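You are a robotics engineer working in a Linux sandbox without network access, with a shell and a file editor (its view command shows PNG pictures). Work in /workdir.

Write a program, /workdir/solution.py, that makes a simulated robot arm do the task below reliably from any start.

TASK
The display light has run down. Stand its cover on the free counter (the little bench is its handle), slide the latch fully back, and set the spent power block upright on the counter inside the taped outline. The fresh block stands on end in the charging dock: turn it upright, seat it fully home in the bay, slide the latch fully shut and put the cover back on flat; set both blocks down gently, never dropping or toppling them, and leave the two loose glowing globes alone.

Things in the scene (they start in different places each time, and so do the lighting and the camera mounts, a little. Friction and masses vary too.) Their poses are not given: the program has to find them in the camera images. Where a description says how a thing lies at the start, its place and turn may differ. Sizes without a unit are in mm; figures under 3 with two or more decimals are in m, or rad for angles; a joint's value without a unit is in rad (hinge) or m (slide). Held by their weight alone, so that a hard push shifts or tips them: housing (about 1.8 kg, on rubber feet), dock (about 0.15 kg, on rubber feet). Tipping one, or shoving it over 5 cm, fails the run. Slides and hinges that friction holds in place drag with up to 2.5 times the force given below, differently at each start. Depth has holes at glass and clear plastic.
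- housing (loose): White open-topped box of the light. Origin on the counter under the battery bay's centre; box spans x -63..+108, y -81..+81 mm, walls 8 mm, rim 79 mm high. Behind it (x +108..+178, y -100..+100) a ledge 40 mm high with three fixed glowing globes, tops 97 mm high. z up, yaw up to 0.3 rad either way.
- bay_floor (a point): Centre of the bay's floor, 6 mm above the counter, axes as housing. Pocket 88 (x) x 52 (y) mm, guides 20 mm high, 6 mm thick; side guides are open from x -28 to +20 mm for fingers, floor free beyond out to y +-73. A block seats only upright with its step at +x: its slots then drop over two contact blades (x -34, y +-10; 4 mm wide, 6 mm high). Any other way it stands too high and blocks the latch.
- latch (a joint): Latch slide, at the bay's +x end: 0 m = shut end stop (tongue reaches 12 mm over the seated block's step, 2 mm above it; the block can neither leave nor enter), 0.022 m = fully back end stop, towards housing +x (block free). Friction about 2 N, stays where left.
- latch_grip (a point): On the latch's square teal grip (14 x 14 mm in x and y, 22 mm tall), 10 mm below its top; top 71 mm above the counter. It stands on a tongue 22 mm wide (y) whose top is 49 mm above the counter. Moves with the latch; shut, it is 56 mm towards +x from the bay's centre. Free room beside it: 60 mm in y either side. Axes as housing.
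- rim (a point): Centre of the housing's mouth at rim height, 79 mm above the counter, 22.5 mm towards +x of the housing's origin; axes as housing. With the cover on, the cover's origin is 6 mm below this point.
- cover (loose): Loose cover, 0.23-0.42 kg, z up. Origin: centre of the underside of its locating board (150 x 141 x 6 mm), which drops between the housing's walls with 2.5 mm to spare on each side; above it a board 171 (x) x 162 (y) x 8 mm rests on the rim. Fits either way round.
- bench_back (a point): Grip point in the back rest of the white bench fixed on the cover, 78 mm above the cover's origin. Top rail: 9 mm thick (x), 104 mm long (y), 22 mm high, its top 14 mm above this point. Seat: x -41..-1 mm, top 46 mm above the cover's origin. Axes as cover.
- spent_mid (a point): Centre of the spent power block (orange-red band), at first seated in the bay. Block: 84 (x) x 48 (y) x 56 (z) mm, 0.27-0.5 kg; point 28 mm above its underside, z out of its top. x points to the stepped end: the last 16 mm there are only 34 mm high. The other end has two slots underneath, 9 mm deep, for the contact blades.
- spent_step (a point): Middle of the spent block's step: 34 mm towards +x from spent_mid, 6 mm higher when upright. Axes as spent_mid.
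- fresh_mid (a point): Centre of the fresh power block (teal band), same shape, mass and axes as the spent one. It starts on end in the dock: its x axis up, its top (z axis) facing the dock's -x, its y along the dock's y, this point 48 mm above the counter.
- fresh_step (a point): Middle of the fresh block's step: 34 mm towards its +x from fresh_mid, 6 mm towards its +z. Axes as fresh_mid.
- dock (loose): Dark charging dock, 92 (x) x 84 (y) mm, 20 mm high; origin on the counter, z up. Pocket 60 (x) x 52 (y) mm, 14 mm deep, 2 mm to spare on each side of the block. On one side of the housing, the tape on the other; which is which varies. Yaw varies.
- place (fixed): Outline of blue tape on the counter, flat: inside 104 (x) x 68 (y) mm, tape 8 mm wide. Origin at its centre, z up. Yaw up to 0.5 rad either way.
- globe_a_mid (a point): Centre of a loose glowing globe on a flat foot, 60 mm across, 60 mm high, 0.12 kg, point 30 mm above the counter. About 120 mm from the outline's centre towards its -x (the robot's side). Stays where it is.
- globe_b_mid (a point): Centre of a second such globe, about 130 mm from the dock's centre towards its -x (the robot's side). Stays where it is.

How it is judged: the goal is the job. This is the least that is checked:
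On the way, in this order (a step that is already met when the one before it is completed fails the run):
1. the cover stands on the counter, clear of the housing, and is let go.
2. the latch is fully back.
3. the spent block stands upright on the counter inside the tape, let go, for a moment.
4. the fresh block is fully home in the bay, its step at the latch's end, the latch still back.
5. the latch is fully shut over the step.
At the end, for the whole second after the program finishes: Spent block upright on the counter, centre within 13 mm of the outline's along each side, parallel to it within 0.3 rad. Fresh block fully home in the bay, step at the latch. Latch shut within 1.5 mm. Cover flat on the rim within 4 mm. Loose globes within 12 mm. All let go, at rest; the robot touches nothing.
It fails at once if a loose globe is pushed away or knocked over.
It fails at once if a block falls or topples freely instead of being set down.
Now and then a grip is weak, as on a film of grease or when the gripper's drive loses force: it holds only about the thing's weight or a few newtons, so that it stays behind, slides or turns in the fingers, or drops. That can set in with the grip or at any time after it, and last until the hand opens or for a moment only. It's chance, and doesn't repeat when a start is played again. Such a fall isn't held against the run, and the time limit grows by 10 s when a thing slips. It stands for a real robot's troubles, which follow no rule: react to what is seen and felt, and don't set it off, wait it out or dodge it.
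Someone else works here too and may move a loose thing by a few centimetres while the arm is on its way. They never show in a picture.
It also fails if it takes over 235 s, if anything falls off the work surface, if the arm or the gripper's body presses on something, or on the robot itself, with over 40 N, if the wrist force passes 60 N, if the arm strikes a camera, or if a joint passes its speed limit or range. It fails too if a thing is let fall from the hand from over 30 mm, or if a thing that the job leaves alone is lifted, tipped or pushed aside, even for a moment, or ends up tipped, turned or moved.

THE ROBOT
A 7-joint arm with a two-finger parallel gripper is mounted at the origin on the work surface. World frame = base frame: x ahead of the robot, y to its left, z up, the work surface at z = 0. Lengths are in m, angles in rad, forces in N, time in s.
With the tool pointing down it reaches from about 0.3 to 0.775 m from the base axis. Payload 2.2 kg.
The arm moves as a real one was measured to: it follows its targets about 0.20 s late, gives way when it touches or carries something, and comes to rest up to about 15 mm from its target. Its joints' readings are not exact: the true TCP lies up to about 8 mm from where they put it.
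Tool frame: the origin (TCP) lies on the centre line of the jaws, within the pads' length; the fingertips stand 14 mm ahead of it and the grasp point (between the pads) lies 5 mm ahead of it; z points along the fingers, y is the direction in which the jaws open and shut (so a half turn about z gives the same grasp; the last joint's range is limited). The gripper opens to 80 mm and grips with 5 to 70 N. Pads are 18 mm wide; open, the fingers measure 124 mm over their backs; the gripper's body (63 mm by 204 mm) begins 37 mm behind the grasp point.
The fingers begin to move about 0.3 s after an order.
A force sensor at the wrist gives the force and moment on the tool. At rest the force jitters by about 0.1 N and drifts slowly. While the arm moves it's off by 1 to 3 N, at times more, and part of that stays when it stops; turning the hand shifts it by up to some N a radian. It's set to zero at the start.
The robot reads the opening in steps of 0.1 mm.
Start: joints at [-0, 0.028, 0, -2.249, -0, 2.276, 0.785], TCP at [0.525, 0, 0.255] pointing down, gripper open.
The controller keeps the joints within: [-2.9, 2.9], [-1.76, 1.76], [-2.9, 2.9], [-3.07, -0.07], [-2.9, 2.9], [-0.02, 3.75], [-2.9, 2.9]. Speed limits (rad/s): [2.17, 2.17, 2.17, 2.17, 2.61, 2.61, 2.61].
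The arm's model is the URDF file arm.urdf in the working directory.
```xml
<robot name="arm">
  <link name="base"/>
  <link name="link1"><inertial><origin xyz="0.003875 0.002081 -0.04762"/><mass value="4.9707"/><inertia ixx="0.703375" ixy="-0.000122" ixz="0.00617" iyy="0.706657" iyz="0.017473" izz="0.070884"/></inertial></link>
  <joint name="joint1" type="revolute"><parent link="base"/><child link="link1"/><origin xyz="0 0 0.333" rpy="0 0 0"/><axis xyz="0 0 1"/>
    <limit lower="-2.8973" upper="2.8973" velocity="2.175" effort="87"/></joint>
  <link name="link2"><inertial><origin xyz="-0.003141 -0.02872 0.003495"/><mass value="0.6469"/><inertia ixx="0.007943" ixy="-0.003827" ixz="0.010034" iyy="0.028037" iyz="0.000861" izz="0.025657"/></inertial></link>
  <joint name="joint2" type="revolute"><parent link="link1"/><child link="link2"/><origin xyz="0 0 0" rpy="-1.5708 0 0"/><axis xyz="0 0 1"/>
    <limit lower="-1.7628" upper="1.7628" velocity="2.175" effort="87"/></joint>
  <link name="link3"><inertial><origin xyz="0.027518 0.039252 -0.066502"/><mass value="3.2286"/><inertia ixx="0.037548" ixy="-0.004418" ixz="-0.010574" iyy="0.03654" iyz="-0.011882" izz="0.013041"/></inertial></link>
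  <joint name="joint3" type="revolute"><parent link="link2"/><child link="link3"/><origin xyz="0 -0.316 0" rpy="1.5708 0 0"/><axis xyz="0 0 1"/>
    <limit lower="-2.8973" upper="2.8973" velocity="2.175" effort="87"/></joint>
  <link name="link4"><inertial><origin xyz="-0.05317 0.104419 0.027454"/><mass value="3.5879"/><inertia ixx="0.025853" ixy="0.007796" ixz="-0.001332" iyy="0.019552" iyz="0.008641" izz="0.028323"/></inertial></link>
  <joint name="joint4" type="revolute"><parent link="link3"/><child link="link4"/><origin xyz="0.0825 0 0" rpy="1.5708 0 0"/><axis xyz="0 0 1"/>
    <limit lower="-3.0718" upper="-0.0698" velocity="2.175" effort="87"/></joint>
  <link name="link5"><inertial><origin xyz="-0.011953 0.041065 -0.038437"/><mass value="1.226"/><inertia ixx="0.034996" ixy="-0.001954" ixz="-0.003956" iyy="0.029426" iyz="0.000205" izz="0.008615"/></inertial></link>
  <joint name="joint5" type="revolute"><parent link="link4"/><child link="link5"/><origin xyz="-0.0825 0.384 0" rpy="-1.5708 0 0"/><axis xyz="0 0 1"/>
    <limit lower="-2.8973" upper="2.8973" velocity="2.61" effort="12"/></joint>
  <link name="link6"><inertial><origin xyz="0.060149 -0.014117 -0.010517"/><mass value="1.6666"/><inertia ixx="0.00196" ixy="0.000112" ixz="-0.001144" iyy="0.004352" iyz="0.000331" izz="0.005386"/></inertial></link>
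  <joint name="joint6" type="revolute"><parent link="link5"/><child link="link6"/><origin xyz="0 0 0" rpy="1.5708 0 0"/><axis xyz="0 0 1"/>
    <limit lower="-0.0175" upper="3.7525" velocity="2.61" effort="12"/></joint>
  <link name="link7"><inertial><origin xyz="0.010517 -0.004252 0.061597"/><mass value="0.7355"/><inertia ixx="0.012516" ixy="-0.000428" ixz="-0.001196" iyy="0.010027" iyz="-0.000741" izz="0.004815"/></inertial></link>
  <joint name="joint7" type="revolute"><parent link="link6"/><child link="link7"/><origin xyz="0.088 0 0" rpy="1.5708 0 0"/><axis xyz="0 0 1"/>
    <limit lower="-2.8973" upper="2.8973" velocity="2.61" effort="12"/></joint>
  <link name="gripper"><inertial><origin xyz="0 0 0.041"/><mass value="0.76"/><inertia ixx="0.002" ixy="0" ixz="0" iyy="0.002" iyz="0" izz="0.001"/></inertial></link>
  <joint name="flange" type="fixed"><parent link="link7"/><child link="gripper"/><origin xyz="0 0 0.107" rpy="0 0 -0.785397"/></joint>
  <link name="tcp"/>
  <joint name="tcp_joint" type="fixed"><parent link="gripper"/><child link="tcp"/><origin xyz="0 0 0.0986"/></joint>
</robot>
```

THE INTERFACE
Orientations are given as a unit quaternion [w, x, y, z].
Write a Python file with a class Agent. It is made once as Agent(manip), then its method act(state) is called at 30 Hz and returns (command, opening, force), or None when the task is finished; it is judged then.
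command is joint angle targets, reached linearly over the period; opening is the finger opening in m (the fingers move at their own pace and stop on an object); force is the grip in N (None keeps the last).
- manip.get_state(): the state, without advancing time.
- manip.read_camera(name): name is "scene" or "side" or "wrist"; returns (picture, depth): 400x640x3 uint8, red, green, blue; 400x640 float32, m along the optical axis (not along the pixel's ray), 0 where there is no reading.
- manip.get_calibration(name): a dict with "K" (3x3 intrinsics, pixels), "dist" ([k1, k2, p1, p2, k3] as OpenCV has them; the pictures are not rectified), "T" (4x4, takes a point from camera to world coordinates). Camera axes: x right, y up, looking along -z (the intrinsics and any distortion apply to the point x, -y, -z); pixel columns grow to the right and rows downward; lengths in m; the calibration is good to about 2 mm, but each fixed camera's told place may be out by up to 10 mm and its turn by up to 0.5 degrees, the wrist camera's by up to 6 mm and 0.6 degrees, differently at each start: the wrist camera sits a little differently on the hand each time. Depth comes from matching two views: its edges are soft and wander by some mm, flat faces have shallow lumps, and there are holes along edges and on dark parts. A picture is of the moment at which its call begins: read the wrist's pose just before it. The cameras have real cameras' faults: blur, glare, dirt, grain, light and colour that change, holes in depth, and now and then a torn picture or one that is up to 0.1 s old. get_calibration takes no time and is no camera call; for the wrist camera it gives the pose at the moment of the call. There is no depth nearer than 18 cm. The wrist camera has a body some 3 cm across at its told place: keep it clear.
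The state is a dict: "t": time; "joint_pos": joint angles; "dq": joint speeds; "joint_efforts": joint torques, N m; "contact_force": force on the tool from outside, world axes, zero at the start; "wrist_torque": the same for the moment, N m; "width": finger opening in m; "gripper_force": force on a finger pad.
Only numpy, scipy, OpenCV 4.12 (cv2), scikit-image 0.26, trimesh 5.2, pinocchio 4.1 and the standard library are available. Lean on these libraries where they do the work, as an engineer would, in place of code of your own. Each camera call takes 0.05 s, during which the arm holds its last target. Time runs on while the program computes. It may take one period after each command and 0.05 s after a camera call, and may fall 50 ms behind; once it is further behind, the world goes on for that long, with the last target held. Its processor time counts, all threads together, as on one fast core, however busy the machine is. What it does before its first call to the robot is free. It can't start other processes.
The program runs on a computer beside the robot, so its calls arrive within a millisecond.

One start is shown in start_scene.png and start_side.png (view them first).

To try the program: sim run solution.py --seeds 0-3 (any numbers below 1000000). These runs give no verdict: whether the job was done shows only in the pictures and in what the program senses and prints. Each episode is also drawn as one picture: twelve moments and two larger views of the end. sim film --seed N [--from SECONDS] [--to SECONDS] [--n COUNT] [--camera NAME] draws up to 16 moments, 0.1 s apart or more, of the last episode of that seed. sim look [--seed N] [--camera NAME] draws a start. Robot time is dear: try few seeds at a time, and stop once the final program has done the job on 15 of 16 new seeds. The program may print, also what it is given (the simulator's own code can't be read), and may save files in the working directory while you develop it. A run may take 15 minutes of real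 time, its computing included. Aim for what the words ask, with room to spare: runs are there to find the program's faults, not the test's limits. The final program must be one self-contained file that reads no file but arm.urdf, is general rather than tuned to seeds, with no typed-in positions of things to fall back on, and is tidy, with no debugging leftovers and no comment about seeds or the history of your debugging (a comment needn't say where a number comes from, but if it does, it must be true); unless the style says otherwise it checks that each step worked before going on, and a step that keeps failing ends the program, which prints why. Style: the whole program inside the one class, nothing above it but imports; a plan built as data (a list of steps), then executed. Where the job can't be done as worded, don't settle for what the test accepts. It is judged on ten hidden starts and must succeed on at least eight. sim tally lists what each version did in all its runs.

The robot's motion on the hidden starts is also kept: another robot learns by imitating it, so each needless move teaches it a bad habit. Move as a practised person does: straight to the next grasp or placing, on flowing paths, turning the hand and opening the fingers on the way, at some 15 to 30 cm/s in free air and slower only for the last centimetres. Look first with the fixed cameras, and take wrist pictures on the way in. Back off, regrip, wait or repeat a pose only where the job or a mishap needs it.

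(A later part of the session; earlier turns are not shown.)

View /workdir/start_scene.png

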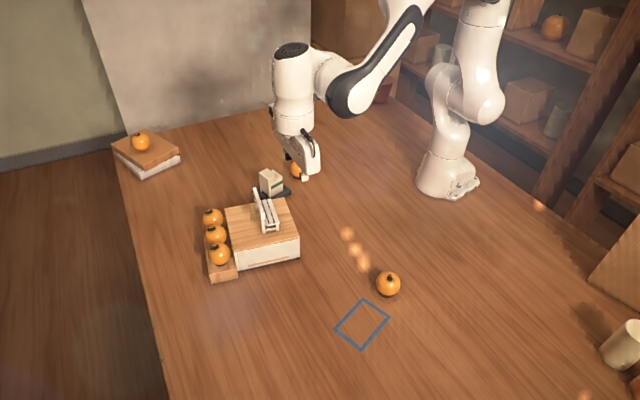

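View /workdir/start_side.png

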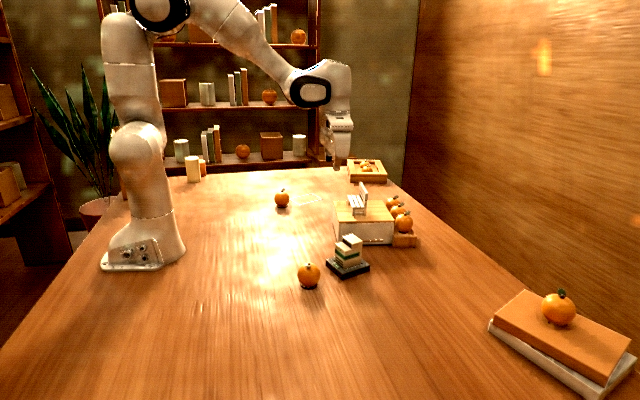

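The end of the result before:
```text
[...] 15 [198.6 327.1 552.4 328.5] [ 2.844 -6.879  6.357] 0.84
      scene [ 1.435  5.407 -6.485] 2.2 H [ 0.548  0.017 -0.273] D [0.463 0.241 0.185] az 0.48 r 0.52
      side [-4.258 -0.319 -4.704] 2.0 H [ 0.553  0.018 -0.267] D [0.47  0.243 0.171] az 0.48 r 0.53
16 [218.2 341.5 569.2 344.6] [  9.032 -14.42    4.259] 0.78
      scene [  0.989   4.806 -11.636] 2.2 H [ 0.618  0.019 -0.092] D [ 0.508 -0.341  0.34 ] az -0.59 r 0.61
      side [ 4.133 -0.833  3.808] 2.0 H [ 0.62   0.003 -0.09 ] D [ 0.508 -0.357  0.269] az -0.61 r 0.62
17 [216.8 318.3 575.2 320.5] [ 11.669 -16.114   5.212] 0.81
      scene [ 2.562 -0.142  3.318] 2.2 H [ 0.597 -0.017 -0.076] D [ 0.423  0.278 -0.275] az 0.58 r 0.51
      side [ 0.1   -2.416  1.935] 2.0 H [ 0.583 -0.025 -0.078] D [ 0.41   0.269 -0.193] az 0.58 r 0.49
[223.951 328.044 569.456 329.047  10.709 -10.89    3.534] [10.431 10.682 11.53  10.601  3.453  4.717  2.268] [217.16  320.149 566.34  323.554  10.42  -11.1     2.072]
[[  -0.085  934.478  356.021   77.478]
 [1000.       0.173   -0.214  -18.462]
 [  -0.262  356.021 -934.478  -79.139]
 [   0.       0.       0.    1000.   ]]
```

```bash
cd /workdir; cat > t.py <<'E'
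import dyn,numpy as np,pinocchio as pin
from scipy.spatial.transform import Rotation as Ro
np.set_printoptions(precision=2,suppress=True,linewidth=200)
A=dyn.Agent(None);q0=np.array([0,.028,0,-2.249,0,2.276,.785]);lo,hi=A.M.lowerPositionLimit,A.M.upperPositionLimit
def ik(T,q,W,n=4):
    for _ in range(n):
        C=A.fk(q); e=np.r_[T[:3,3]-C[:3,3],pin.log3(T[:3,:3]@C[:3,:3].T)]
        J=pin.computeFrameJacobian(A.M,A.D,q,A.f,pin.LOCAL_WORLD_ALIGNED)
        over=q-np.clip(q,lo+.35,hi-.35); w=W+30*(over!=0); g=W*q+30*over
        dq=np.linalg.solve(J.T@J*1e5+np.diag(w+1),J.T@e*1e5-g);q=q+dq
    return q,np.abs(e).max()
def P(p,yaw,t):
    T=np.eye(4);T[:3,:3]=Ro.from_euler('ZYX',[yaw,-t,np.pi]).as_matrix();T[:3,3]=p;return T
for W in (np.array([0,0,1,0,1.,0,0]),np.array([0,0,1,0,.15,0,0])):
  print(W)
  for tilt in (.7,.8):
    for x,y in ((.42,.27),(.46,.23),(.48,.33),(.54,.25)):
      for yaw in (-.38,0,.38):
        q=q0;Q=[]
        for u in np.linspace(0,1,60): q,e=ik(P(np.array([.525,0,.2])*(1-u)+u*np.array([x-.05,y,.14]),yaw*u,tilt*u),q,W);Q.append(q)
        for u in np.linspace(0,1,20): q,e=ik(P([x-.05+.04*u,y,.14-.08*u],yaw,tilt),q,W);Q.append(q)
        qg=q;A.fk(q);el=A.D.oMi[4].translation.copy();wr=A.D.oMi[5].translation.copy()
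        for u in np.linspace(0,1,20): q,e=ik(P([x-.01,y,.06+.06*u],yaw,tilt),q,W);Q.append(q)
        for u in np.linspace(0,1,60): q,e=ik(P(np.array([x-.01,y,.12])*(1-u)+u*np.array([.38,.1,.05]),yaw*(1-u)+.2*u,tilt-1.57*u),q,W);Q.append(q)
        Q=np.array(Q);print(tilt,x,y,yaw,qg,'wr',wr,'marg %.2f'%np.minimum(Q-lo,hi-Q).min(),'v %.2f'%(abs(np.diff(Q,axis=0)).max()*30),q)
E
python t.py
```

```text
[0. 0. 1. 0. 1. 0. 0.]
0.7 0.42 0.27 -0.38 [ 1.87  0.87 -0.98 -2.55  0.15  3.19  2.14] wr [0.24 0.24 0.2 ] marg -0.23 v 26.23 [ 0.23  0.58  0.01 -2.08  0.03  1.79  0.81]
0.7 0.42 0.27 0 [-0.86  1.43  1.27 -2.56 -2.44  1.7   2.64] wr [0.3  0.19 0.23] marg -0.24 v 31.81 [ 0.23  0.58  0.01 -2.08  0.03  1.79  0.81]
0.7 0.42 0.27 0.38 [-0.83  1.06  1.16 -2.52 -2.47  2.27  2.57] wr [0.33 0.15 0.23] marg 0.23 v 27.57 [ 0.23  0.58  0.01 -2.08  0.03  1.79  0.81]
0.7 0.46 0.23 -0.38 [-0.85  1.51  1.32 -2.47 -2.36  1.45  2.83] wr [0.33 0.19 0.24] marg -0.33 v 33.29 [ 0.23  0.58  0.01 -2.08  0.03  1.79  0.81]
0.7 0.46 0.23 0 [-0.94  1.32  1.25 -2.52 -2.42  1.87  2.61] wr [0.33 0.14 0.23] marg 0.01 v 20.63 [ 0.23  0.58  0.01 -2.08  0.03  1.79  0.81]
0.7 0.46 0.23 0.38 [ 0.71  0.6  -0.2  -2.6   0.03  3.89  0.96] wr [0.27 0.14 0.16] marg -0.13 v 9.88 [ 0.23  0.58  0.01 -2.08  0.03  1.79  0.81]
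0.7 0.48 0.33 -0.38 [ 1.71  0.92 -0.93 -2.28 -0.01  3.05  2.23] wr [0.31 0.3  0.21] marg 0.29 v 11.58 [ 0.23  0.58  0.01 -2.08  0.03  1.79  0.81]
0.7 0.48 0.33 0 [ 1.54  0.84 -0.76 -2.36  0.24  3.42  1.61] wr [0.29 0.27 0.18] marg 0.20 v 29.39 [ 0.23  0.58  0.01 -2.08  0.03  1.79  0.81]
0.7 0.48 0.33 0.38 [ 1.07  0.69 -0.39 -2.4   0.09  3.69  1.16] wr [0.3  0.23 0.16] marg 0.06 v 4.68 [ 0.23  0.58  0.01 -2.08  0.03  1.79  0.81]
0.7 0.54 0.25 -0.38 [ 1.48  0.92 -0.89 -2.29  0.09  3.2   1.99] wr [0.35 0.23 0.2 ] marg 0.32 v 18.35 [ 0.23  0.58  0.01 -2.08  0.03  1.79  0.81]
0.7 0.54 0.25 0 [ 1.17  0.78 -0.62 -2.35  0.18  3.54  1.41] wr [0.34 0.2  0.17] marg 0.21 v 5.44 [ 0.23  0.58  0.01 -2.08  0.03  1.79  0.81]
0.7 0.54 0.25 0.38 [ 0.56  0.66 -0.11 -2.36  0.02  3.72  0.88] wr [0.35 0.17 0.16] marg 0.03 v 1.05 [ 0.23  0.58  0.01 -2.08  0.03  1.79  0.81]
0.8 0.42 0.27 -0.38 [ 1.96  0.99 -1.01 -2.55  0.17  3.2   2.22] wr [0.23 0.25 0.19] marg -0.36 v 36.85 [ 0.23  0.52  0.01 -2.16  0.03  1.91  0.81]
0.8 0.42 0.27 0 [-0.85  1.44  1.24 -2.59 -2.57  1.64  2.68] wr [0.28 0.19 0.22] marg -0.25 v 31.65 [ 0.23  0.52  0.01 -2.16  0.03  1.91  0.81]
0.8 0.42 0.27 0.38 [-0.88  1.17  1.17 -2.55 -2.64  2.17  2.58] wr [0.32 0.14 0.22] marg 0.24 v 23.26 [ 0.23  0.52  0.01 -2.16  0.03  1.91  0.81]
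0.8 0.46 0.23 -0.38 [-0.83  1.54  1.3  -2.5  -2.47  1.37  2.84] wr [0.31 0.2  0.23] marg -0.39 v 44.44 [ 0.23  0.52  0.01 -2.16  0.03  1.91  0.81]
0.8 0.46 0.23 0 [-0.95  1.38  1.23 -2.55 -2.58  1.79  2.62] wr [0.32 0.15 0.22] marg 0.05 v 22.45 [ 0.23  0.52  0.01 -2.16  0.03  1.91  0.81]
0.8 0.46 0.23 0.38 [ 0.79  0.68 -0.27 -2.6   0.03  4.04  1.03] wr [0.27 0.13 0.14] marg -0.29 v 11.06 [ 0.23  0.52  0.01 -2.16  0.03  1.91  0.81]
0.8 0.48 0.33 -0.38 [ 1.8   1.03 -0.99 -2.28  0.03  3.06  2.28] wr [0.3 0.3 0.2] marg 0.23 v 17.82 [ 0.23  0.52  0.01 -2.16  0.03  1.91  0.81]
0.8 0.48 0.33 0 [-0.63  1.43  1.26 -2.32 -2.48  1.71  2.67] wr [0.34 0.25 0.22] marg -0.02 v 20.28 [ 0.23  0.52  0.01 -2.16  0.03  1.91  0.81]
0.8 0.48 0.33 0.38 [ 1.19  0.78 -0.51 -2.4   0.07  3.82  1.28] wr [0.3  0.22 0.15] marg -0.07 v 6.54 [ 0.23  0.52  0.01 -2.16  0.03  1.91  0.81]
0.8 0.54 0.25 -0.38 [ 1.57  1.03 -0.95 -2.3   0.13  3.24  2.05] wr [0.34 0.23 0.18] marg 0.28 v 19.67 [ 0.23  0.52  0.01 -2.16  0.03  1.91  0.81]
0.8 0.54 0.25 0 [ 1.3   0.89 -0.74 -2.36  0.14  3.64  1.58] wr [0.34 0.19 0.16] marg 0.11 v 7.03 [ 0.23  0.52  0.01 -2.16  0.03  1.91  0.81]
0.8 0.54 0.25 0.38 [ 0.6   0.72 -0.14 -2.36  0.02  3.87  0.92] wr [0.34 0.16 0.14] marg -0.12 v 1.23 [ 0.23  0.52  0.01 -2.16  0.03  1.91  0.81]
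[0.   0.   1.   0.   0.15 0.   0.  ]
0.7 0.42 0.27 -0.38 [ 1.89  0.91 -0.92 -2.52  0.59  3.17  1.79] wr [0.23 0.26 0.19] marg -0.24 v 26.86 [ 0.24  0.58  0.   -2.08  0.03  1.79  0.81]
0.7 0.42 0.27 0 [-0.86  1.46  1.27 -2.57 -2.46  1.68  2.63] wr [0.3  0.19 0.23] marg -0.23 v 39.95 [ 0.24  0.58  0.   -2.08  0.03  1.79  0.81]
0.7 0.42 0.27 0.38 [-0.83  1.08  1.17 -2.52 -2.47  2.26  2.56] wr [0.33 0.15 0.23] marg 0.21 v 10.29 [ 0.24  0.58  0.   -2.08  0.03  1.79  0.81]
0.7 0.46 0.23 -0.38 [-0.86  1.55  1.33 -2.48 -2.38  1.42  2.81] wr [0.32 0.19 0.24] marg -0.32 v 25.51 [ 0.24  0.58  0.   -2.08  0.03  1.79  0.81]
0.7 0.46 0.23 0 [-0.96  1.39  1.26 -2.52 -2.45  1.83  2.56] wr [0.33 0.14 0.23] marg 0.01 v 20.27 [ 0.24  0.58  0.   -2.08  0.03  1.79  0.81]
0.7 0.46 0.23 0.38 [-0.86  0.97  1.1  -2.44 -2.48  2.44  2.56] wr [0.37 0.11 0.23] marg 0.28 v 8.92 [ 0.24  0.58  0.   -2.08  0.03  1.79  0.81]
0.7 0.48 0.33 -0.38 [ 1.63  0.84 -0.92 -2.26 -0.42  3.03  2.55] wr [0.33 0.29 0.23] marg 0.23 v 7.22 [ 0.24  0.58  0.   -2.08  0.03  1.79  0.81]
0.7 0.48 0.33 0 [-0.64  1.43  1.29 -2.29 -2.37  1.75  2.61] wr [0.35 0.24 0.23] marg -0.05 v 19.72 [ 0.24  0.58  0.   -2.08  0.03  1.79  0.81]
0.7 0.48 0.33 0.38 [-0.55  1.02  1.07 -2.25 -2.34  2.37  2.58] wr [0.39 0.21 0.23] marg 0.25 v 8.49 [ 0.24  0.58  0.   -2.08  0.03  1.79  0.81]
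0.7 0.54 0.25 -0.38 [ 1.5   0.94 -0.86 -2.27  0.41  3.19  1.72] wr [0.34 0.25 0.18] marg 0.25 v 8.75 [ 0.24  0.58  0.   -2.08  0.03  1.79  0.81]
0.7 0.54 0.25 0 [-0.76  1.23  1.19 -2.25 -2.32  2.05  2.58] wr [0.41 0.16 0.23] marg 0.14 v 10.91 [ 0.24  0.58  0.   -2.08  0.03  1.79  0.81]
0.7 0.54 0.25 0.38 [ 0.56  0.66 -0.1  -2.36  0.03  3.72  0.88] wr [0.35 0.17 0.16] marg 0.03 v 4.32 [ 0.24  0.58  0.   -2.08  0.03  1.79  0.81]
0.8 0.42 0.27 -0.38 [ 1.98  1.03 -0.95 -2.52  0.64  3.18  1.84] wr [0.22 0.26 0.17] marg -0.45 v 35.00 [ 0.24  0.52  0.   -2.16  0.03  1.91  0.81]
0.8 0.42 0.27 0 [-0.86  1.47  1.24 -2.59 -2.59  1.63  2.66] wr [0.28 0.19 0.22] marg -0.25 v 36.05 [ 0.24  0.52  0.   -2.16  0.03  1.91  0.81]
0.8 0.42 0.27 0.38 [-0.88  1.18  1.17 -2.56 -2.64  2.16  2.57] wr [0.32 0.14 0.22] marg 0.21 v 11.77 [ 0.24  0.52  0.   -2.16  0.03  1.91  0.81]
0.8 0.46 0.23 -0.38 [-0.84  1.58  1.3  -2.5  -2.5   1.34  2.82] wr [0.31 0.2  0.23] marg -0.38 v 37.72 [ 0.24  0.52  0.   -2.16  0.03  1.91  0.81]
0.8 0.46 0.23 0 [-0.97  1.42  1.23 -2.55 -2.6   1.77  2.6 ] wr [0.32 0.14 0.22] marg 0.05 v 19.09 [ 0.24  0.52  0.   -2.16  0.03  1.91  0.81]
0.8 0.46 0.23 0.38 [-0.94  1.11  1.13 -2.48 -2.65  2.33  2.56] wr [0.36 0.1  0.22] marg 0.25 v 9.71 [ 0.24  0.52  0.   -2.16  0.03  1.91  0.81]
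0.8 0.48 0.33 -0.38 [ 1.82  1.06 -0.99 -2.28  0.17  3.06  2.18] wr [0.29 0.31 0.19] marg 0.16 v 12.73 [ 0.24  0.52  0.   -2.16  0.03  1.91  0.81]
0.8 0.48 0.33 0 [-0.64  1.46  1.27 -2.32 -2.5   1.69  2.65] wr [0.34 0.25 0.22] marg 0.00 v 22.41 [ 0.24  0.52  0.   -2.16  0.03  1.91  0.81]
0.8 0.48 0.33 0.38 [-0.64  1.17  1.14 -2.29 -2.52  2.23  2.57] wr [0.38 0.2  0.22] marg 0.25 v 7.40 [ 0.24  0.52  0.   -2.16  0.03  1.91  0.81]
0.8 0.54 0.25 -0.38 [ 1.59  1.06 -0.9  -2.26  0.55  3.22  1.69] wr [0.33 0.25 0.16] marg 0.15 v 10.82 [ 0.24  0.52  0.   -2.16  0.03  1.91  0.81]
0.8 0.54 0.25 0 [-0.81  1.36  1.22 -2.29 -2.5   1.92  2.57] wr [0.4  0.16 0.22] marg 0.16 v 9.78 [ 0.24  0.52  0.   -2.16  0.03  1.91  0.81]
0.8 0.54 0.25 0.38 [ 0.6   0.72 -0.14 -2.36  0.02  3.87  0.91] wr [0.34 0.16 0.14] marg -0.12 v 5.04 [ 0.24  0.52  0.   -2.16  0.03  1.91  0.81]
```

```bash
cd /workdir; python - <<'E'
s=open('t.py').read()
s=s.replace("over=q-np.clip(q,lo+.35,hi-.35); w=W+30*(over!=0); g=W*q+30*over","over=q-np.clip(q,lo+.2,hi-.2); w=W+30*(over!=0); g=.06*(W*q+30*over)").replace('n=4','n=2')
s=s.replace("(np.array([0,0,1,0,1.,0,0]),np.array([0,0,1,0,.15,0,0]))","(np.array([0,0,1,0,2.,0,0]),np.array([0,0,1,0,8,0,0]))").replace("(.7,.8)","(.45,.55)")
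open('t.py','w').write(s)
E
python t.py | cut -c1-130
```

```text
[0. 0. 1. 0. 2. 0. 0.]
0.45 0.42 0.27 -0.38 [ 1.24  0.46 -0.65 -2.45 -0.93  3.    2.75] wr [0.33 0.22 0.26] marg 0.07 v 1.96 [ 0.22  0.75  0.02 -1.87  0.
0.45 0.42 0.27 0 [ 0.78  0.41 -0.29 -2.37 -1.67  3.03  2.97] wr [0.37 0.2  0.27] marg -0.08 v 3.11 [ 0.2   0.75  0.04 -1.87  0.02 
0.45 0.42 0.27 0.38 [-0.02  0.47  0.45 -2.35 -2.03  2.94  2.74] wr [0.38 0.17 0.26] marg 0.15 v 4.25 [ 0.18  0.75  0.06 -1.87  0.0
0.45 0.46 0.23 -0.38 [ 1.07  0.48 -0.62 -2.41 -1.01  3.05  2.71] wr [0.36 0.18 0.26] marg 0.15 v 1.90 [ 0.21  0.75  0.02 -1.87  0.
0.45 0.46 0.23 0 [ 0.52  0.43 -0.16 -2.32 -1.75  3.04  2.91] wr [0.4  0.16 0.27] marg -0.01 v 3.51 [ 0.19  0.75  0.05 -1.87  0.01 
0.45 0.46 0.23 0.38 [ 0.69  0.47 -0.23 -2.57 -0.14  3.48  1.06] wr [0.31 0.15 0.21] marg 0.27 v 2.62 [ 0.24  0.75 -0.   -1.87  0.0
0.45 0.48 0.33 -0.38 [ 1.22  0.6  -0.57 -2.23 -0.46  2.93  2.37] wr [0.36 0.28 0.25] marg 0.35 v 1.45 [ 0.21  0.75  0.03 -1.87  0.
0.45 0.48 0.33 0 [ 1.21  0.61 -0.58 -2.31 -0.27  3.18  1.84] wr [0.34 0.25 0.23] marg 0.55 v 1.41 [ 0.23  0.75  0.01 -1.87  0.03  
0.45 0.48 0.33 0.38 [ 0.91  0.56 -0.29 -2.35 -0.08  3.33  1.19] wr [0.33 0.24 0.21] marg 0.43 v 1.24 [ 0.25  0.75 -0.01 -1.87  0.0
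0.45 0.54 0.25 -0.38 [ 1.07  0.64 -0.6  -2.23 -0.3   3.03  2.08] wr [0.4  0.21 0.23] marg 0.57 v 1.38 [ 0.21  0.75  0.03 -1.87  0.
0.45 0.54 0.25 0 [ 0.92  0.61 -0.46 -2.3  -0.12  3.24  1.5 ] wr [0.38 0.19 0.22] marg 0.51 v 1.20 [ 0.22  0.75  0.02 -1.87  0.03  
0.45 0.54 0.25 0.38 [ 0.52  0.56 -0.08 -2.32 -0.03  3.33  0.9 ] wr [0.38 0.18 0.21] marg 0.42 v 1.03 [ 0.24  0.75  0.   -1.87  0.0
0.55 0.42 0.27 -0.38 [ 1.51  0.57 -0.88 -2.46 -0.94  3.06  2.86] wr [0.32 0.22 0.26] marg -0.12 v 2.14 [ 0.24  0.68  0.   -1.95  0
0.55 0.42 0.27 0 [-0.03  0.45  0.56 -2.4  -1.94  2.66  3.06] wr [0.35 0.2  0.27] marg -0.18 v 2.88 [ 0.15  0.68  0.09 -1.95 -0.01 
0.55 0.42 0.27 0.38 [-0.45  0.63  0.88 -2.41 -2.21  2.68  2.75] wr [0.37 0.17 0.25] marg 0.00 v 3.59 [ 0.15  0.68  0.09 -1.95 -0.0
0.55 0.46 0.23 -0.38 [ 1.38  0.62 -0.9  -2.43 -0.99  3.15  2.81] wr [0.35 0.18 0.26] marg -0.07 v 2.04 [ 0.22  0.68  0.02 -1.95  0
0.55 0.46 0.23 0 [-0.27  0.51  0.67 -2.37 -2.01  2.66  2.96] wr [0.38 0.16 0.26] marg -0.10 v 2.98 [ 0.15  0.68  0.1  -1.95 -0.01 
0.55 0.46 0.23 0.38 [ 0.74  0.52 -0.27 -2.59 -0.09  3.65  1.04] wr [0.29 0.14 0.19] marg 0.11 v 3.63 [ 0.25  0.68 -0.01 -1.95  0.0
0.55 0.48 0.33 -0.38 [ 1.35  0.66 -0.69 -2.23 -0.59  2.95  2.55] wr [0.35 0.28 0.24] marg 0.17 v 1.57 [ 0.22  0.68  0.02 -1.95  0.
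0.55 0.48 0.33 0 [ 1.38  0.7  -0.74 -2.33 -0.32  3.28  1.97] wr [0.33 0.25 0.22] marg 0.41 v 1.46 [ 0.24  0.68 -0.   -1.95  0.03  
0.55 0.48 0.33 0.38 [ 1.    0.61 -0.36 -2.38 -0.04  3.48  1.2 ] wr [0.32 0.23 0.19] marg 0.28 v 1.79 [ 0.25  0.68 -0.01 -1.95  0.0
0.55 0.54 0.25 -0.38 [ 1.24  0.72 -0.75 -2.25 -0.32  3.11  2.18] wr [0.39 0.21 0.23] marg 0.38 v 1.46 [ 0.22  0.68  0.02 -1.95  0.
0.55 0.54 0.25 0 [ 1.06  0.68 -0.57 -2.32 -0.05  3.37  1.51] wr [0.37 0.19 0.2 ] marg 0.39 v 1.61 [ 0.23  0.68  0.01 -1.95  0.03  
0.55 0.54 0.25 0.38 [ 0.55  0.6  -0.1  -2.34 -0.02  3.49  0.9 ] wr [0.36 0.17 0.19] marg 0.27 v 1.04 [ 0.24  0.68  0.   -1.95  0.0
[0 0 1 0 8 0 0]
0.45 0.42 0.27 -0.38 [ 1.49  0.55 -0.82 -2.52 -0.39  3.1   2.34] wr [0.29 0.22 0.24] marg 0.14 v 2.41 [ 0.17  0.75  0.07 -1.87 -0.
0.45 0.42 0.27 0 [ 1.4   0.56 -0.78 -2.58 -0.36  3.34  1.92] wr [0.29 0.19 0.23] marg 0.28 v 2.91 [ 0.19  0.75  0.05 -1.87  0.01  
0.45 0.42 0.27 0.38 [ 0.97  0.47 -0.36 -2.62 -0.09  3.49  1.17] wr [0.27 0.18 0.21] marg 0.26 v 4.43 [ 0.21  0.75  0.03 -1.87  0.0
0.45 0.46 0.23 -0.38 [ 1.37  0.58 -0.78 -2.5  -0.16  3.16  2.04] wr [0.31 0.19 0.23] marg 0.32 v 2.16 [ 0.17  0.75  0.07 -1.87 -0.
0.45 0.46 0.23 0 [ 1.14  0.53 -0.59 -2.56 -0.05  3.37  1.51] wr [0.3  0.17 0.22] marg 0.37 v 3.17 [ 0.19  0.75  0.05 -1.87  0.01  
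0.45 0.46 0.23 0.38 [ 0.64  0.46 -0.15 -2.58 -0.02  3.48  0.95] wr [0.3  0.15 0.21] marg 0.27 v 2.08 [ 0.21  0.75  0.03 -1.87  0.0
0.45 0.48 0.33 -0.38 [ 1.4   0.68 -0.7  -2.25 -0.04  2.96  2.06] wr [0.33 0.29 0.23] marg 0.57 v 1.78 [ 0.16  0.75  0.08 -1.87 -0.
0.45 0.48 0.33 0 [ 1.25  0.63 -0.58 -2.32 -0.02  3.18  1.62] wr [0.33 0.26 0.22] marg 0.55 v 1.68 [ 0.18  0.75  0.06 -1.87  0.01  
0.45 0.48 0.33 0.38 [ 0.91  0.56 -0.27 -2.35 -0.01  3.33  1.12] wr [0.33 0.24 0.21] marg 0.43 v 1.19 [ 0.2   0.75  0.04 -1.87  0.0
0.45 0.54 0.25 -0.38 [ 1.16  0.67 -0.65 -2.24 -0.02  3.04  1.86] wr [0.38 0.23 0.23] marg 0.61 v 1.54 [ 0.16  0.75  0.08 -1.87 -0.
0.45 0.54 0.25 0 [ 0.93  0.61 -0.45 -2.3  -0.01  3.24  1.4 ] wr [0.38 0.2  0.21] marg 0.51 v 1.17 [ 0.18  0.75  0.06 -1.87  0.01  
0.45 0.54 0.25 0.38 [ 0.52  0.56 -0.07 -2.32 -0.    3.33  0.88] wr [0.38 0.18 0.21] marg 0.42 v 1.03 [ 0.2   0.75  0.04 -1.87  0.0
0.55 0.42 0.27 -0.38 [ 1.63  0.64 -0.95 -2.51 -0.54  3.13  2.55] wr [0.29 0.22 0.24] marg -0.05 v 2.72 [ 0.18  0.68  0.06 -1.95  0
0.55 0.42 0.27 0 [ 0.14  0.41  0.39 -2.39 -1.93  2.73  3.1 ] wr [0.35 0.21 0.27] marg -0.21 v 3.31 [ 0.16  0.68  0.08 -1.95 -0.01 
0.55 0.42 0.27 0.38 [ 1.06  0.53 -0.44 -2.64 -0.07  3.65  1.21] wr [0.26 0.17 0.19] marg 0.10 v 6.10 [ 0.21  0.68  0.03 -1.95  0.0
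0.55 0.46 0.23 -0.38 [ 1.51  0.69 -0.9  -2.52 -0.19  3.22  2.15] wr [0.3  0.2  0.23] marg 0.11 v 3.03 [ 0.18  0.68  0.06 -1.95  0.
0.55 0.46 0.23 0 [ 1.27  0.62 -0.69 -2.58 -0.02  3.5   1.57] wr [0.29 0.17 0.2 ] marg 0.26 v 3.95 [ 0.19  0.68  0.05 -1.95  0.01  
0.55 0.46 0.23 0.38 [ 0.68  0.51 -0.19 -2.6  -0.02  3.65  0.96] wr [0.29 0.15 0.19] marg 0.11 v 2.83 [ 0.21  0.68  0.03 -1.95  0.0
0.55 0.48 0.33 -0.38 [ 1.54  0.77 -0.81 -2.26 -0.02  3.    2.12] wr [0.32 0.3  0.22] marg 0.55 v 2.11 [ 0.17  0.68  0.07 -1.95 -0.
0.55 0.48 0.33 0 [ 1.39  0.7  -0.69 -2.34 -0.    3.29  1.69] wr [0.32 0.26 0.21] marg 0.47 v 2.19 [ 0.19  0.68  0.05 -1.95  0.01  
0.55 0.48 0.33 0.38 [ 0.99  0.61 -0.34 -2.38  0.    3.48  1.16] wr [0.32 0.23 0.19] marg 0.28 v 1.58 [ 0.21  0.68  0.03 -1.95  0.0
0.55 0.54 0.25 -0.38 [ 1.3   0.76 -0.76 -2.26 -0.01  3.12  1.93] wr [0.37 0.23 0.22] marg 0.59 v 1.76 [ 0.17  0.68  0.07 -1.95 -0.
0.55 0.54 0.25 0 [ 1.05  0.67 -0.55 -2.32  0.01  3.37  1.46] wr [0.36 0.2  0.2 ] marg 0.39 v 1.48 [ 0.19  0.68  0.05 -1.95  0.01  
0.55 0.54 0.25 0.38 [ 0.54  0.6  -0.09 -2.34 -0.    3.49  0.89] wr [0.36 0.17 0.19] marg 0.27 v 1.04 [ 0.21  0.68  0.03 -1.95  0.0
```

```bash
cd /workdir; python - <<'E'
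s=open('dyn.py').read()
s=s.replace("q=q+np.linalg.pinv(J)@e","W=np.array([0,0,1,0,8,0,0]); q=q+np.linalg.solve(J.T@J*1e5+np.diag(W+1),J.T@e*1e5-.06*W*q)").replace('range(5)','range(2)')
s=s.replace("[.62,0,.30]","[.585,-.02,.27]").replace("[.62,0,.21]","[.585,-.02,.20]").replace("[.50,.28,.18],.1,.9,2.5","[.49,.28,.19],.25,.28,2").replace("[.53,.28,.13],.1,.9","[.50,.28,.13],.25,.28").replace("        yield from s.go([.56,.28,.20],.1,0,2)\n","        yield from s.go([.50,.28,.20],.1,0,1)\n").replace("0,0,2,.3","0,0,1.5,.3").replace("[.56,-.25,.22]","[.56,-.27,.18]").replace("(1,-1)","(1,)")
open('dyn.py','w').write(s)
import dyn,numpy as np
class M:
    get_state=lambda s:0
    get_calibration=lambda s,n:0
    read_camera=lambda s,n:(0,0)
A=dyn.Agent(M());A.q=np.array([0,.028,0,-2.249,0,2.276,.785]);Q=[]
for _ in A.run(): Q.append(A.q)
Q=np.array(Q);v=abs(np.diff(Q,axis=0))*30;print(len(Q)/30,v.max(0));assert v.max()<2.5
E
[ $? = 0 ] && sim run dyn.py --seeds 1 && python v2.py
```

```text
32.2 [0.97129909 0.77719325 0.60893954 1.00285169 0.40229046 1.05571107
 2.13864255]
seed 1: ran (34.05 s)
  peaks (forces smoothed over 0.04 s; joint_speed as a share of its limit): {'wrist_N': 1.21, 'joint_speed': 0.76}
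seed 1 drawn, picture: /workdir/pics/film_20_1.png
1 run
```

View /workdir/a.png

View /workdir/b.png

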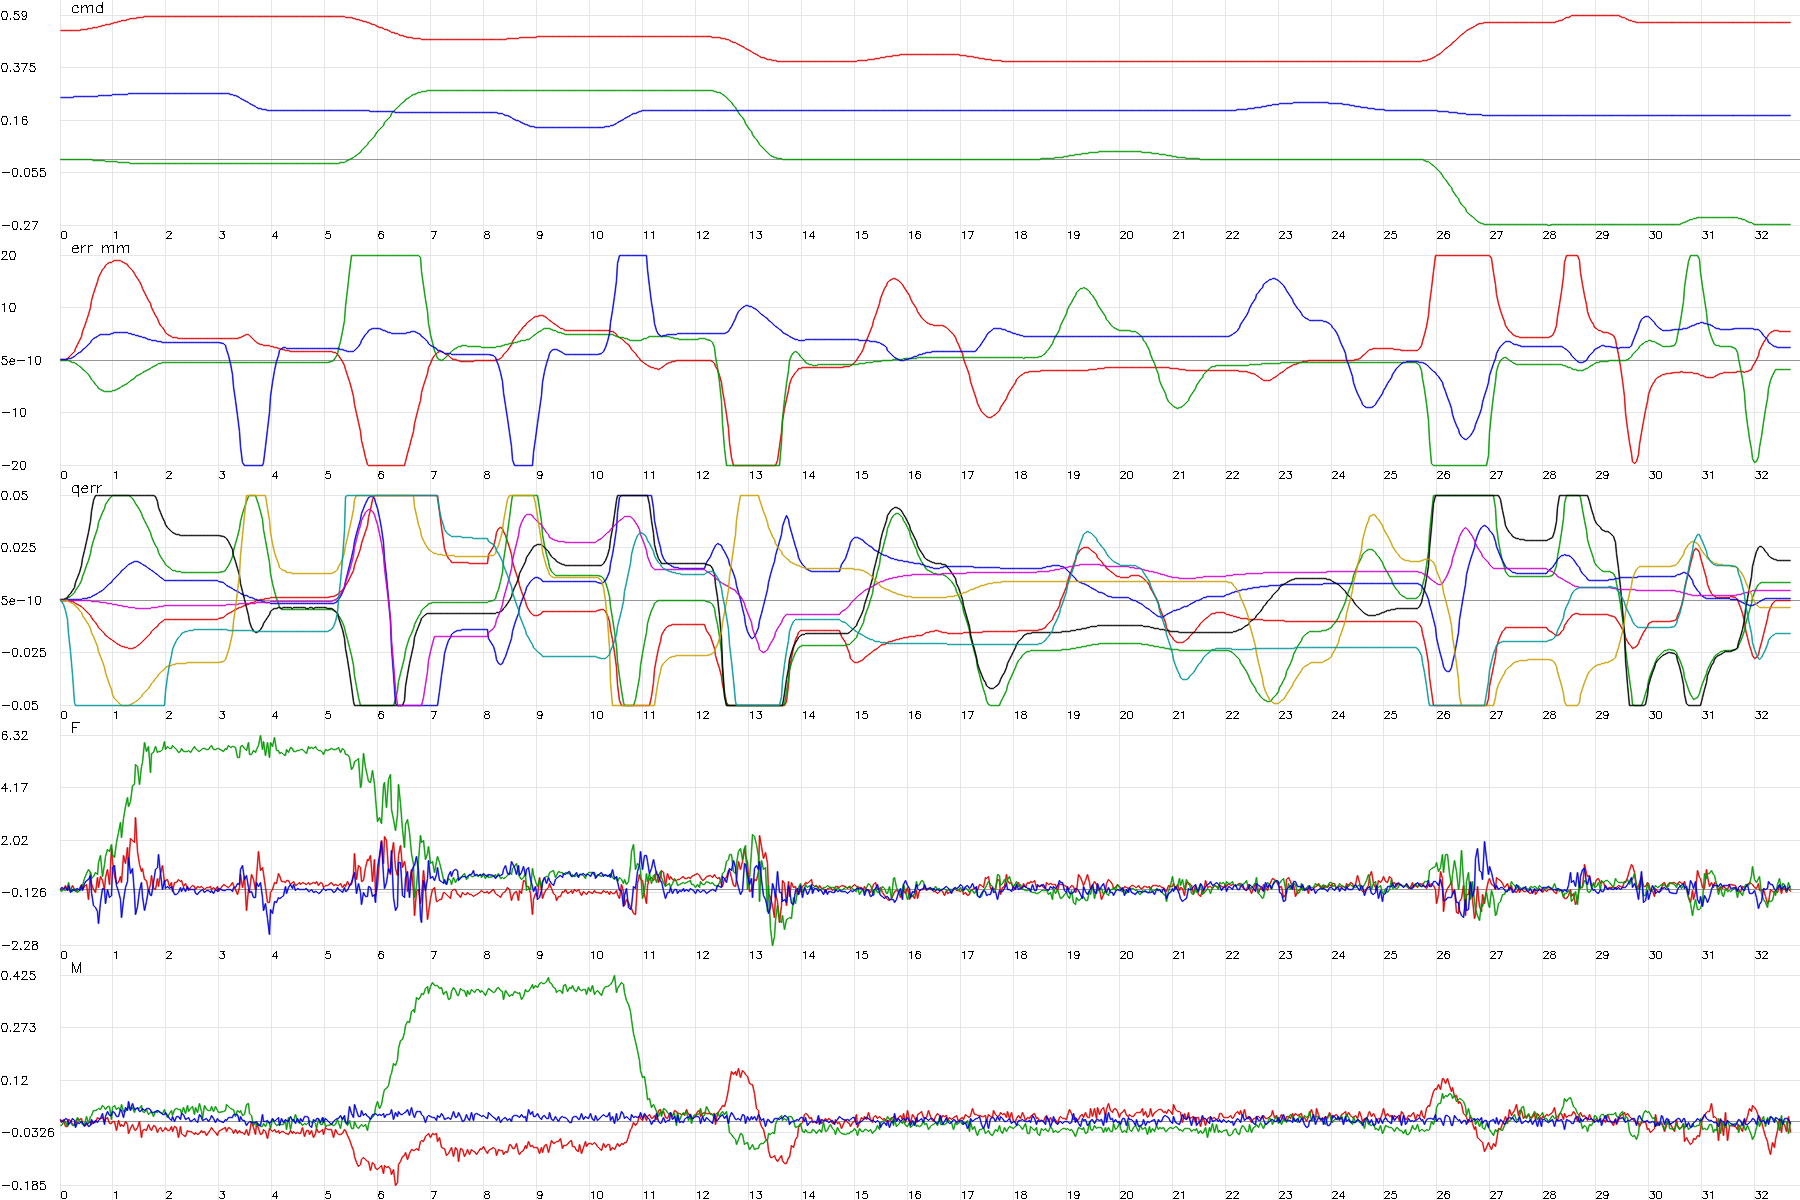

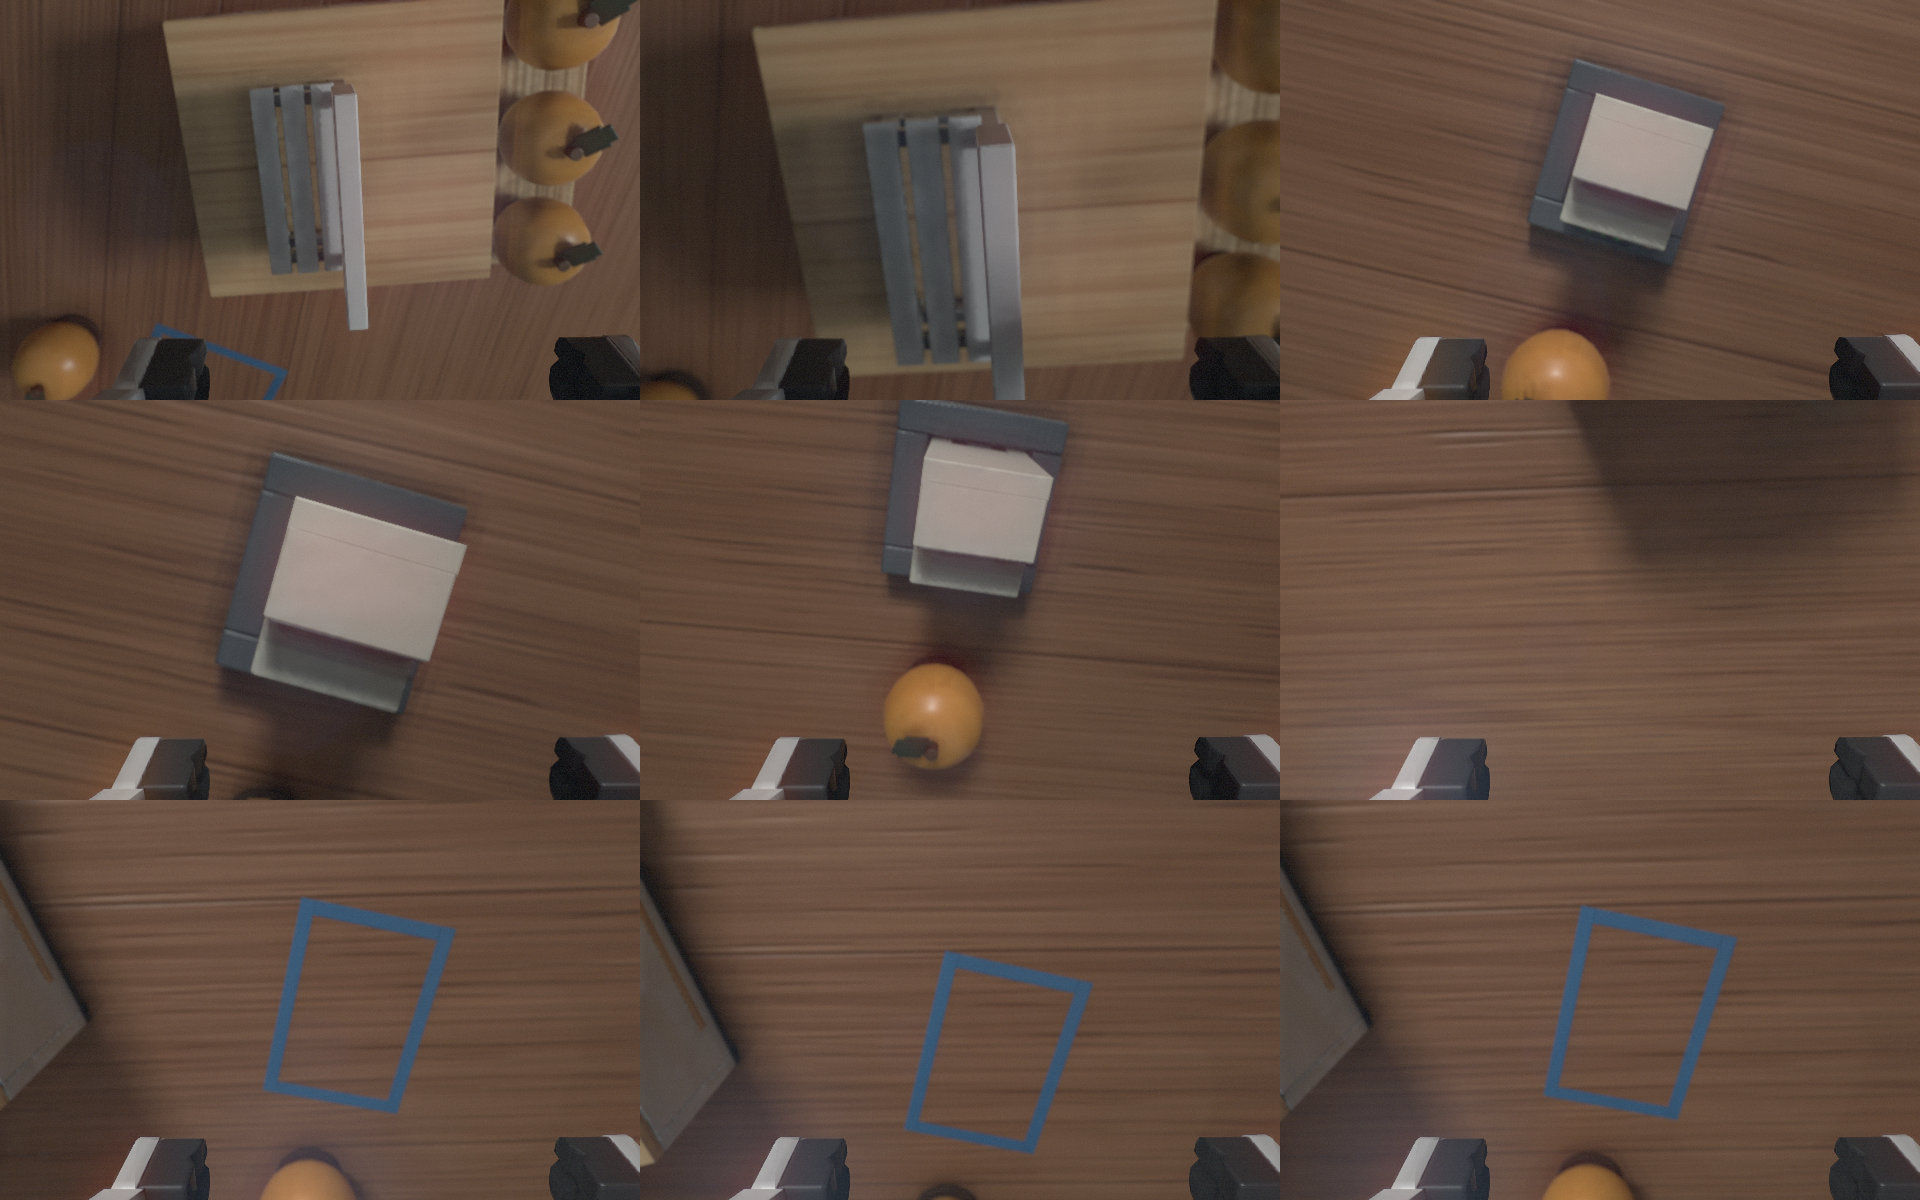

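```bash
cd /workdir; cat > idn.py <<'E'
import pickle,numpy as np,dyn,pinocchio as pin
from plot import plot
from scipy.signal import savgol_filter as sg
np.set_printoptions(precision=2,suppress=True,linewidth=200)
log,pics=pickle.load(open('data/dyn.pkl','rb'));A=dyn.Agent(None)
t=np.array([s['t'] for s,_ in log]);q=np.array([s['joint_pos'] for s,_ in log]);c=np.array([c for _,c in log]);dq=np.array([s['dq'] for s,_ in log]);tau=np.array([s['joint_efforts'] for s,_ in log])
print(np.unique(np.diff(t).round(3),return_counts=True),'qnoise',q[80:88].std(0)*1e3)
ddq=np.gradient(sg(dq,5,2,axis=0),t,axis=0)
G=np.array([pin.rnea(A.M,A.D,a,b,d).copy() for a,b,d in zip(q,dq,ddq)]);G0=np.array([pin.computeGeneralizedGravity(A.M,A.D,a).copy() for a in q])
J=np.array([pin.computeFrameJacobian(A.M,A.D,a,A.f,pin.LOCAL_WORLD_ALIGNED) for a in q])
plot([('tau%d'%j,t,np.c_[tau[:,j]-G[:,j],np.tanh(dq[:,j]/.02)*.3,np.clip((c-q)[:,j]*20,-1,1)]) for j in range(7)],'a.png',H=170)
for dl in (0.033,.05,.066,.083,.1,.13):
    e=np.array([np.interp(t-dl,t,c[:,j]) for j in range(7)]).T-q
    X=[]
    for i in range(len(t)):
        a,b=J[i][:3],J[i][3:]
        X.append(np.c_[np.diag(e[i]),a.T@a@e[i],b.T@b@e[i],-np.diag(dq[i]),-a.T@a@dq[i],-b.T@b@dq[i],np.eye(7),np.diag(np.tanh(dq[i]/.01))])
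    X=np.vstack(X);y=(tau-G0).ravel();p=np.linalg.lstsq(X,y,rcond=None)[0];print(dl,(y-X@p).std(),y.std(),'\n',p[:9],p[9:18],p[18:])
E
python idn.py
```

View /workdir/a.png

```text
(array([0.03, 0.08]), array([955,  10])) qnoise [0.   0.   0.   0.   0.   0.   0.03]
0.033 0.2016325313376074 0.8430690153146464 
 [ 36.74  31.11  29.61  17.01  35.49  22.98   8.47 186.9    5.43] [ 7.35  7.43  5.31  5.28  6.14  3.87  1.69 24.97  1.  ] [ 0.05 -0.35  0.15  0.26 -0.03  0.01 -0.06  0.14  0.25  0.29  0.34  0.07  0.11  0.17]
0.05 0.1730943162630852 0.8430690153146464 
 [ 39.93  33.4   33.57  19.38  36.37  25.02   9.65 218.96   6.83] [ 7.28  7.66  5.73  5.68  5.73  3.81  1.76 26.67  1.17] [ 0.04 -0.26  0.11  0.18 -0.03 -0.01 -0.05  0.09  0.19  0.23  0.27  0.04  0.06  0.13]
0.066 0.14517806534604194 0.8430690153146464 
 [ 42.85  35.52  37.22  21.66  36.84  26.65  10.56 255.64   8.44] [ 7.08  7.85  6.01  6.01  5.2   3.64  1.76 28.33  1.34] [ 0.03 -0.16  0.07  0.1  -0.04 -0.04 -0.04  0.04  0.13  0.18  0.19  0.01  0.02  0.1 ]
0.083 0.12500339783595085 0.8430690153146464 
 [ 45.13  37.59  40.    23.65  36.95  27.75  11.   294.56  10.12] [ 6.62  7.94  5.99  6.16  4.48  3.3   1.64 28.97  1.46] [ 0.01 -0.06  0.03  0.01 -0.04 -0.07 -0.03  0.    0.07  0.14  0.11 -0.02 -0.01  0.07]
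0.1 0.12239450402169531 0.8430690153146464 
 [ 46.77  39.48  41.79  25.11  36.69  28.22  10.81 335.07  11.91] [ 6.    7.97  5.72  6.16  3.65  2.85  1.44 28.68  1.53] [-0.02  0.04 -0.   -0.08 -0.04 -0.1  -0.03 -0.03  0.02  0.1   0.05 -0.03 -0.02  0.05]
0.13 0.1698543512291026 0.8430690153146464 
 [ 46.8   41.75  40.8   25.49  35.72  27.6    9.34 382.85  14.18] [ 4.51  7.64  4.44  5.54  2.07  1.89  0.97 23.33  1.41] [-0.05  0.16 -0.03 -0.18 -0.04 -0.14 -0.03 -0.03 -0.02  0.1   0.   -0.04  0.    0.04]
```

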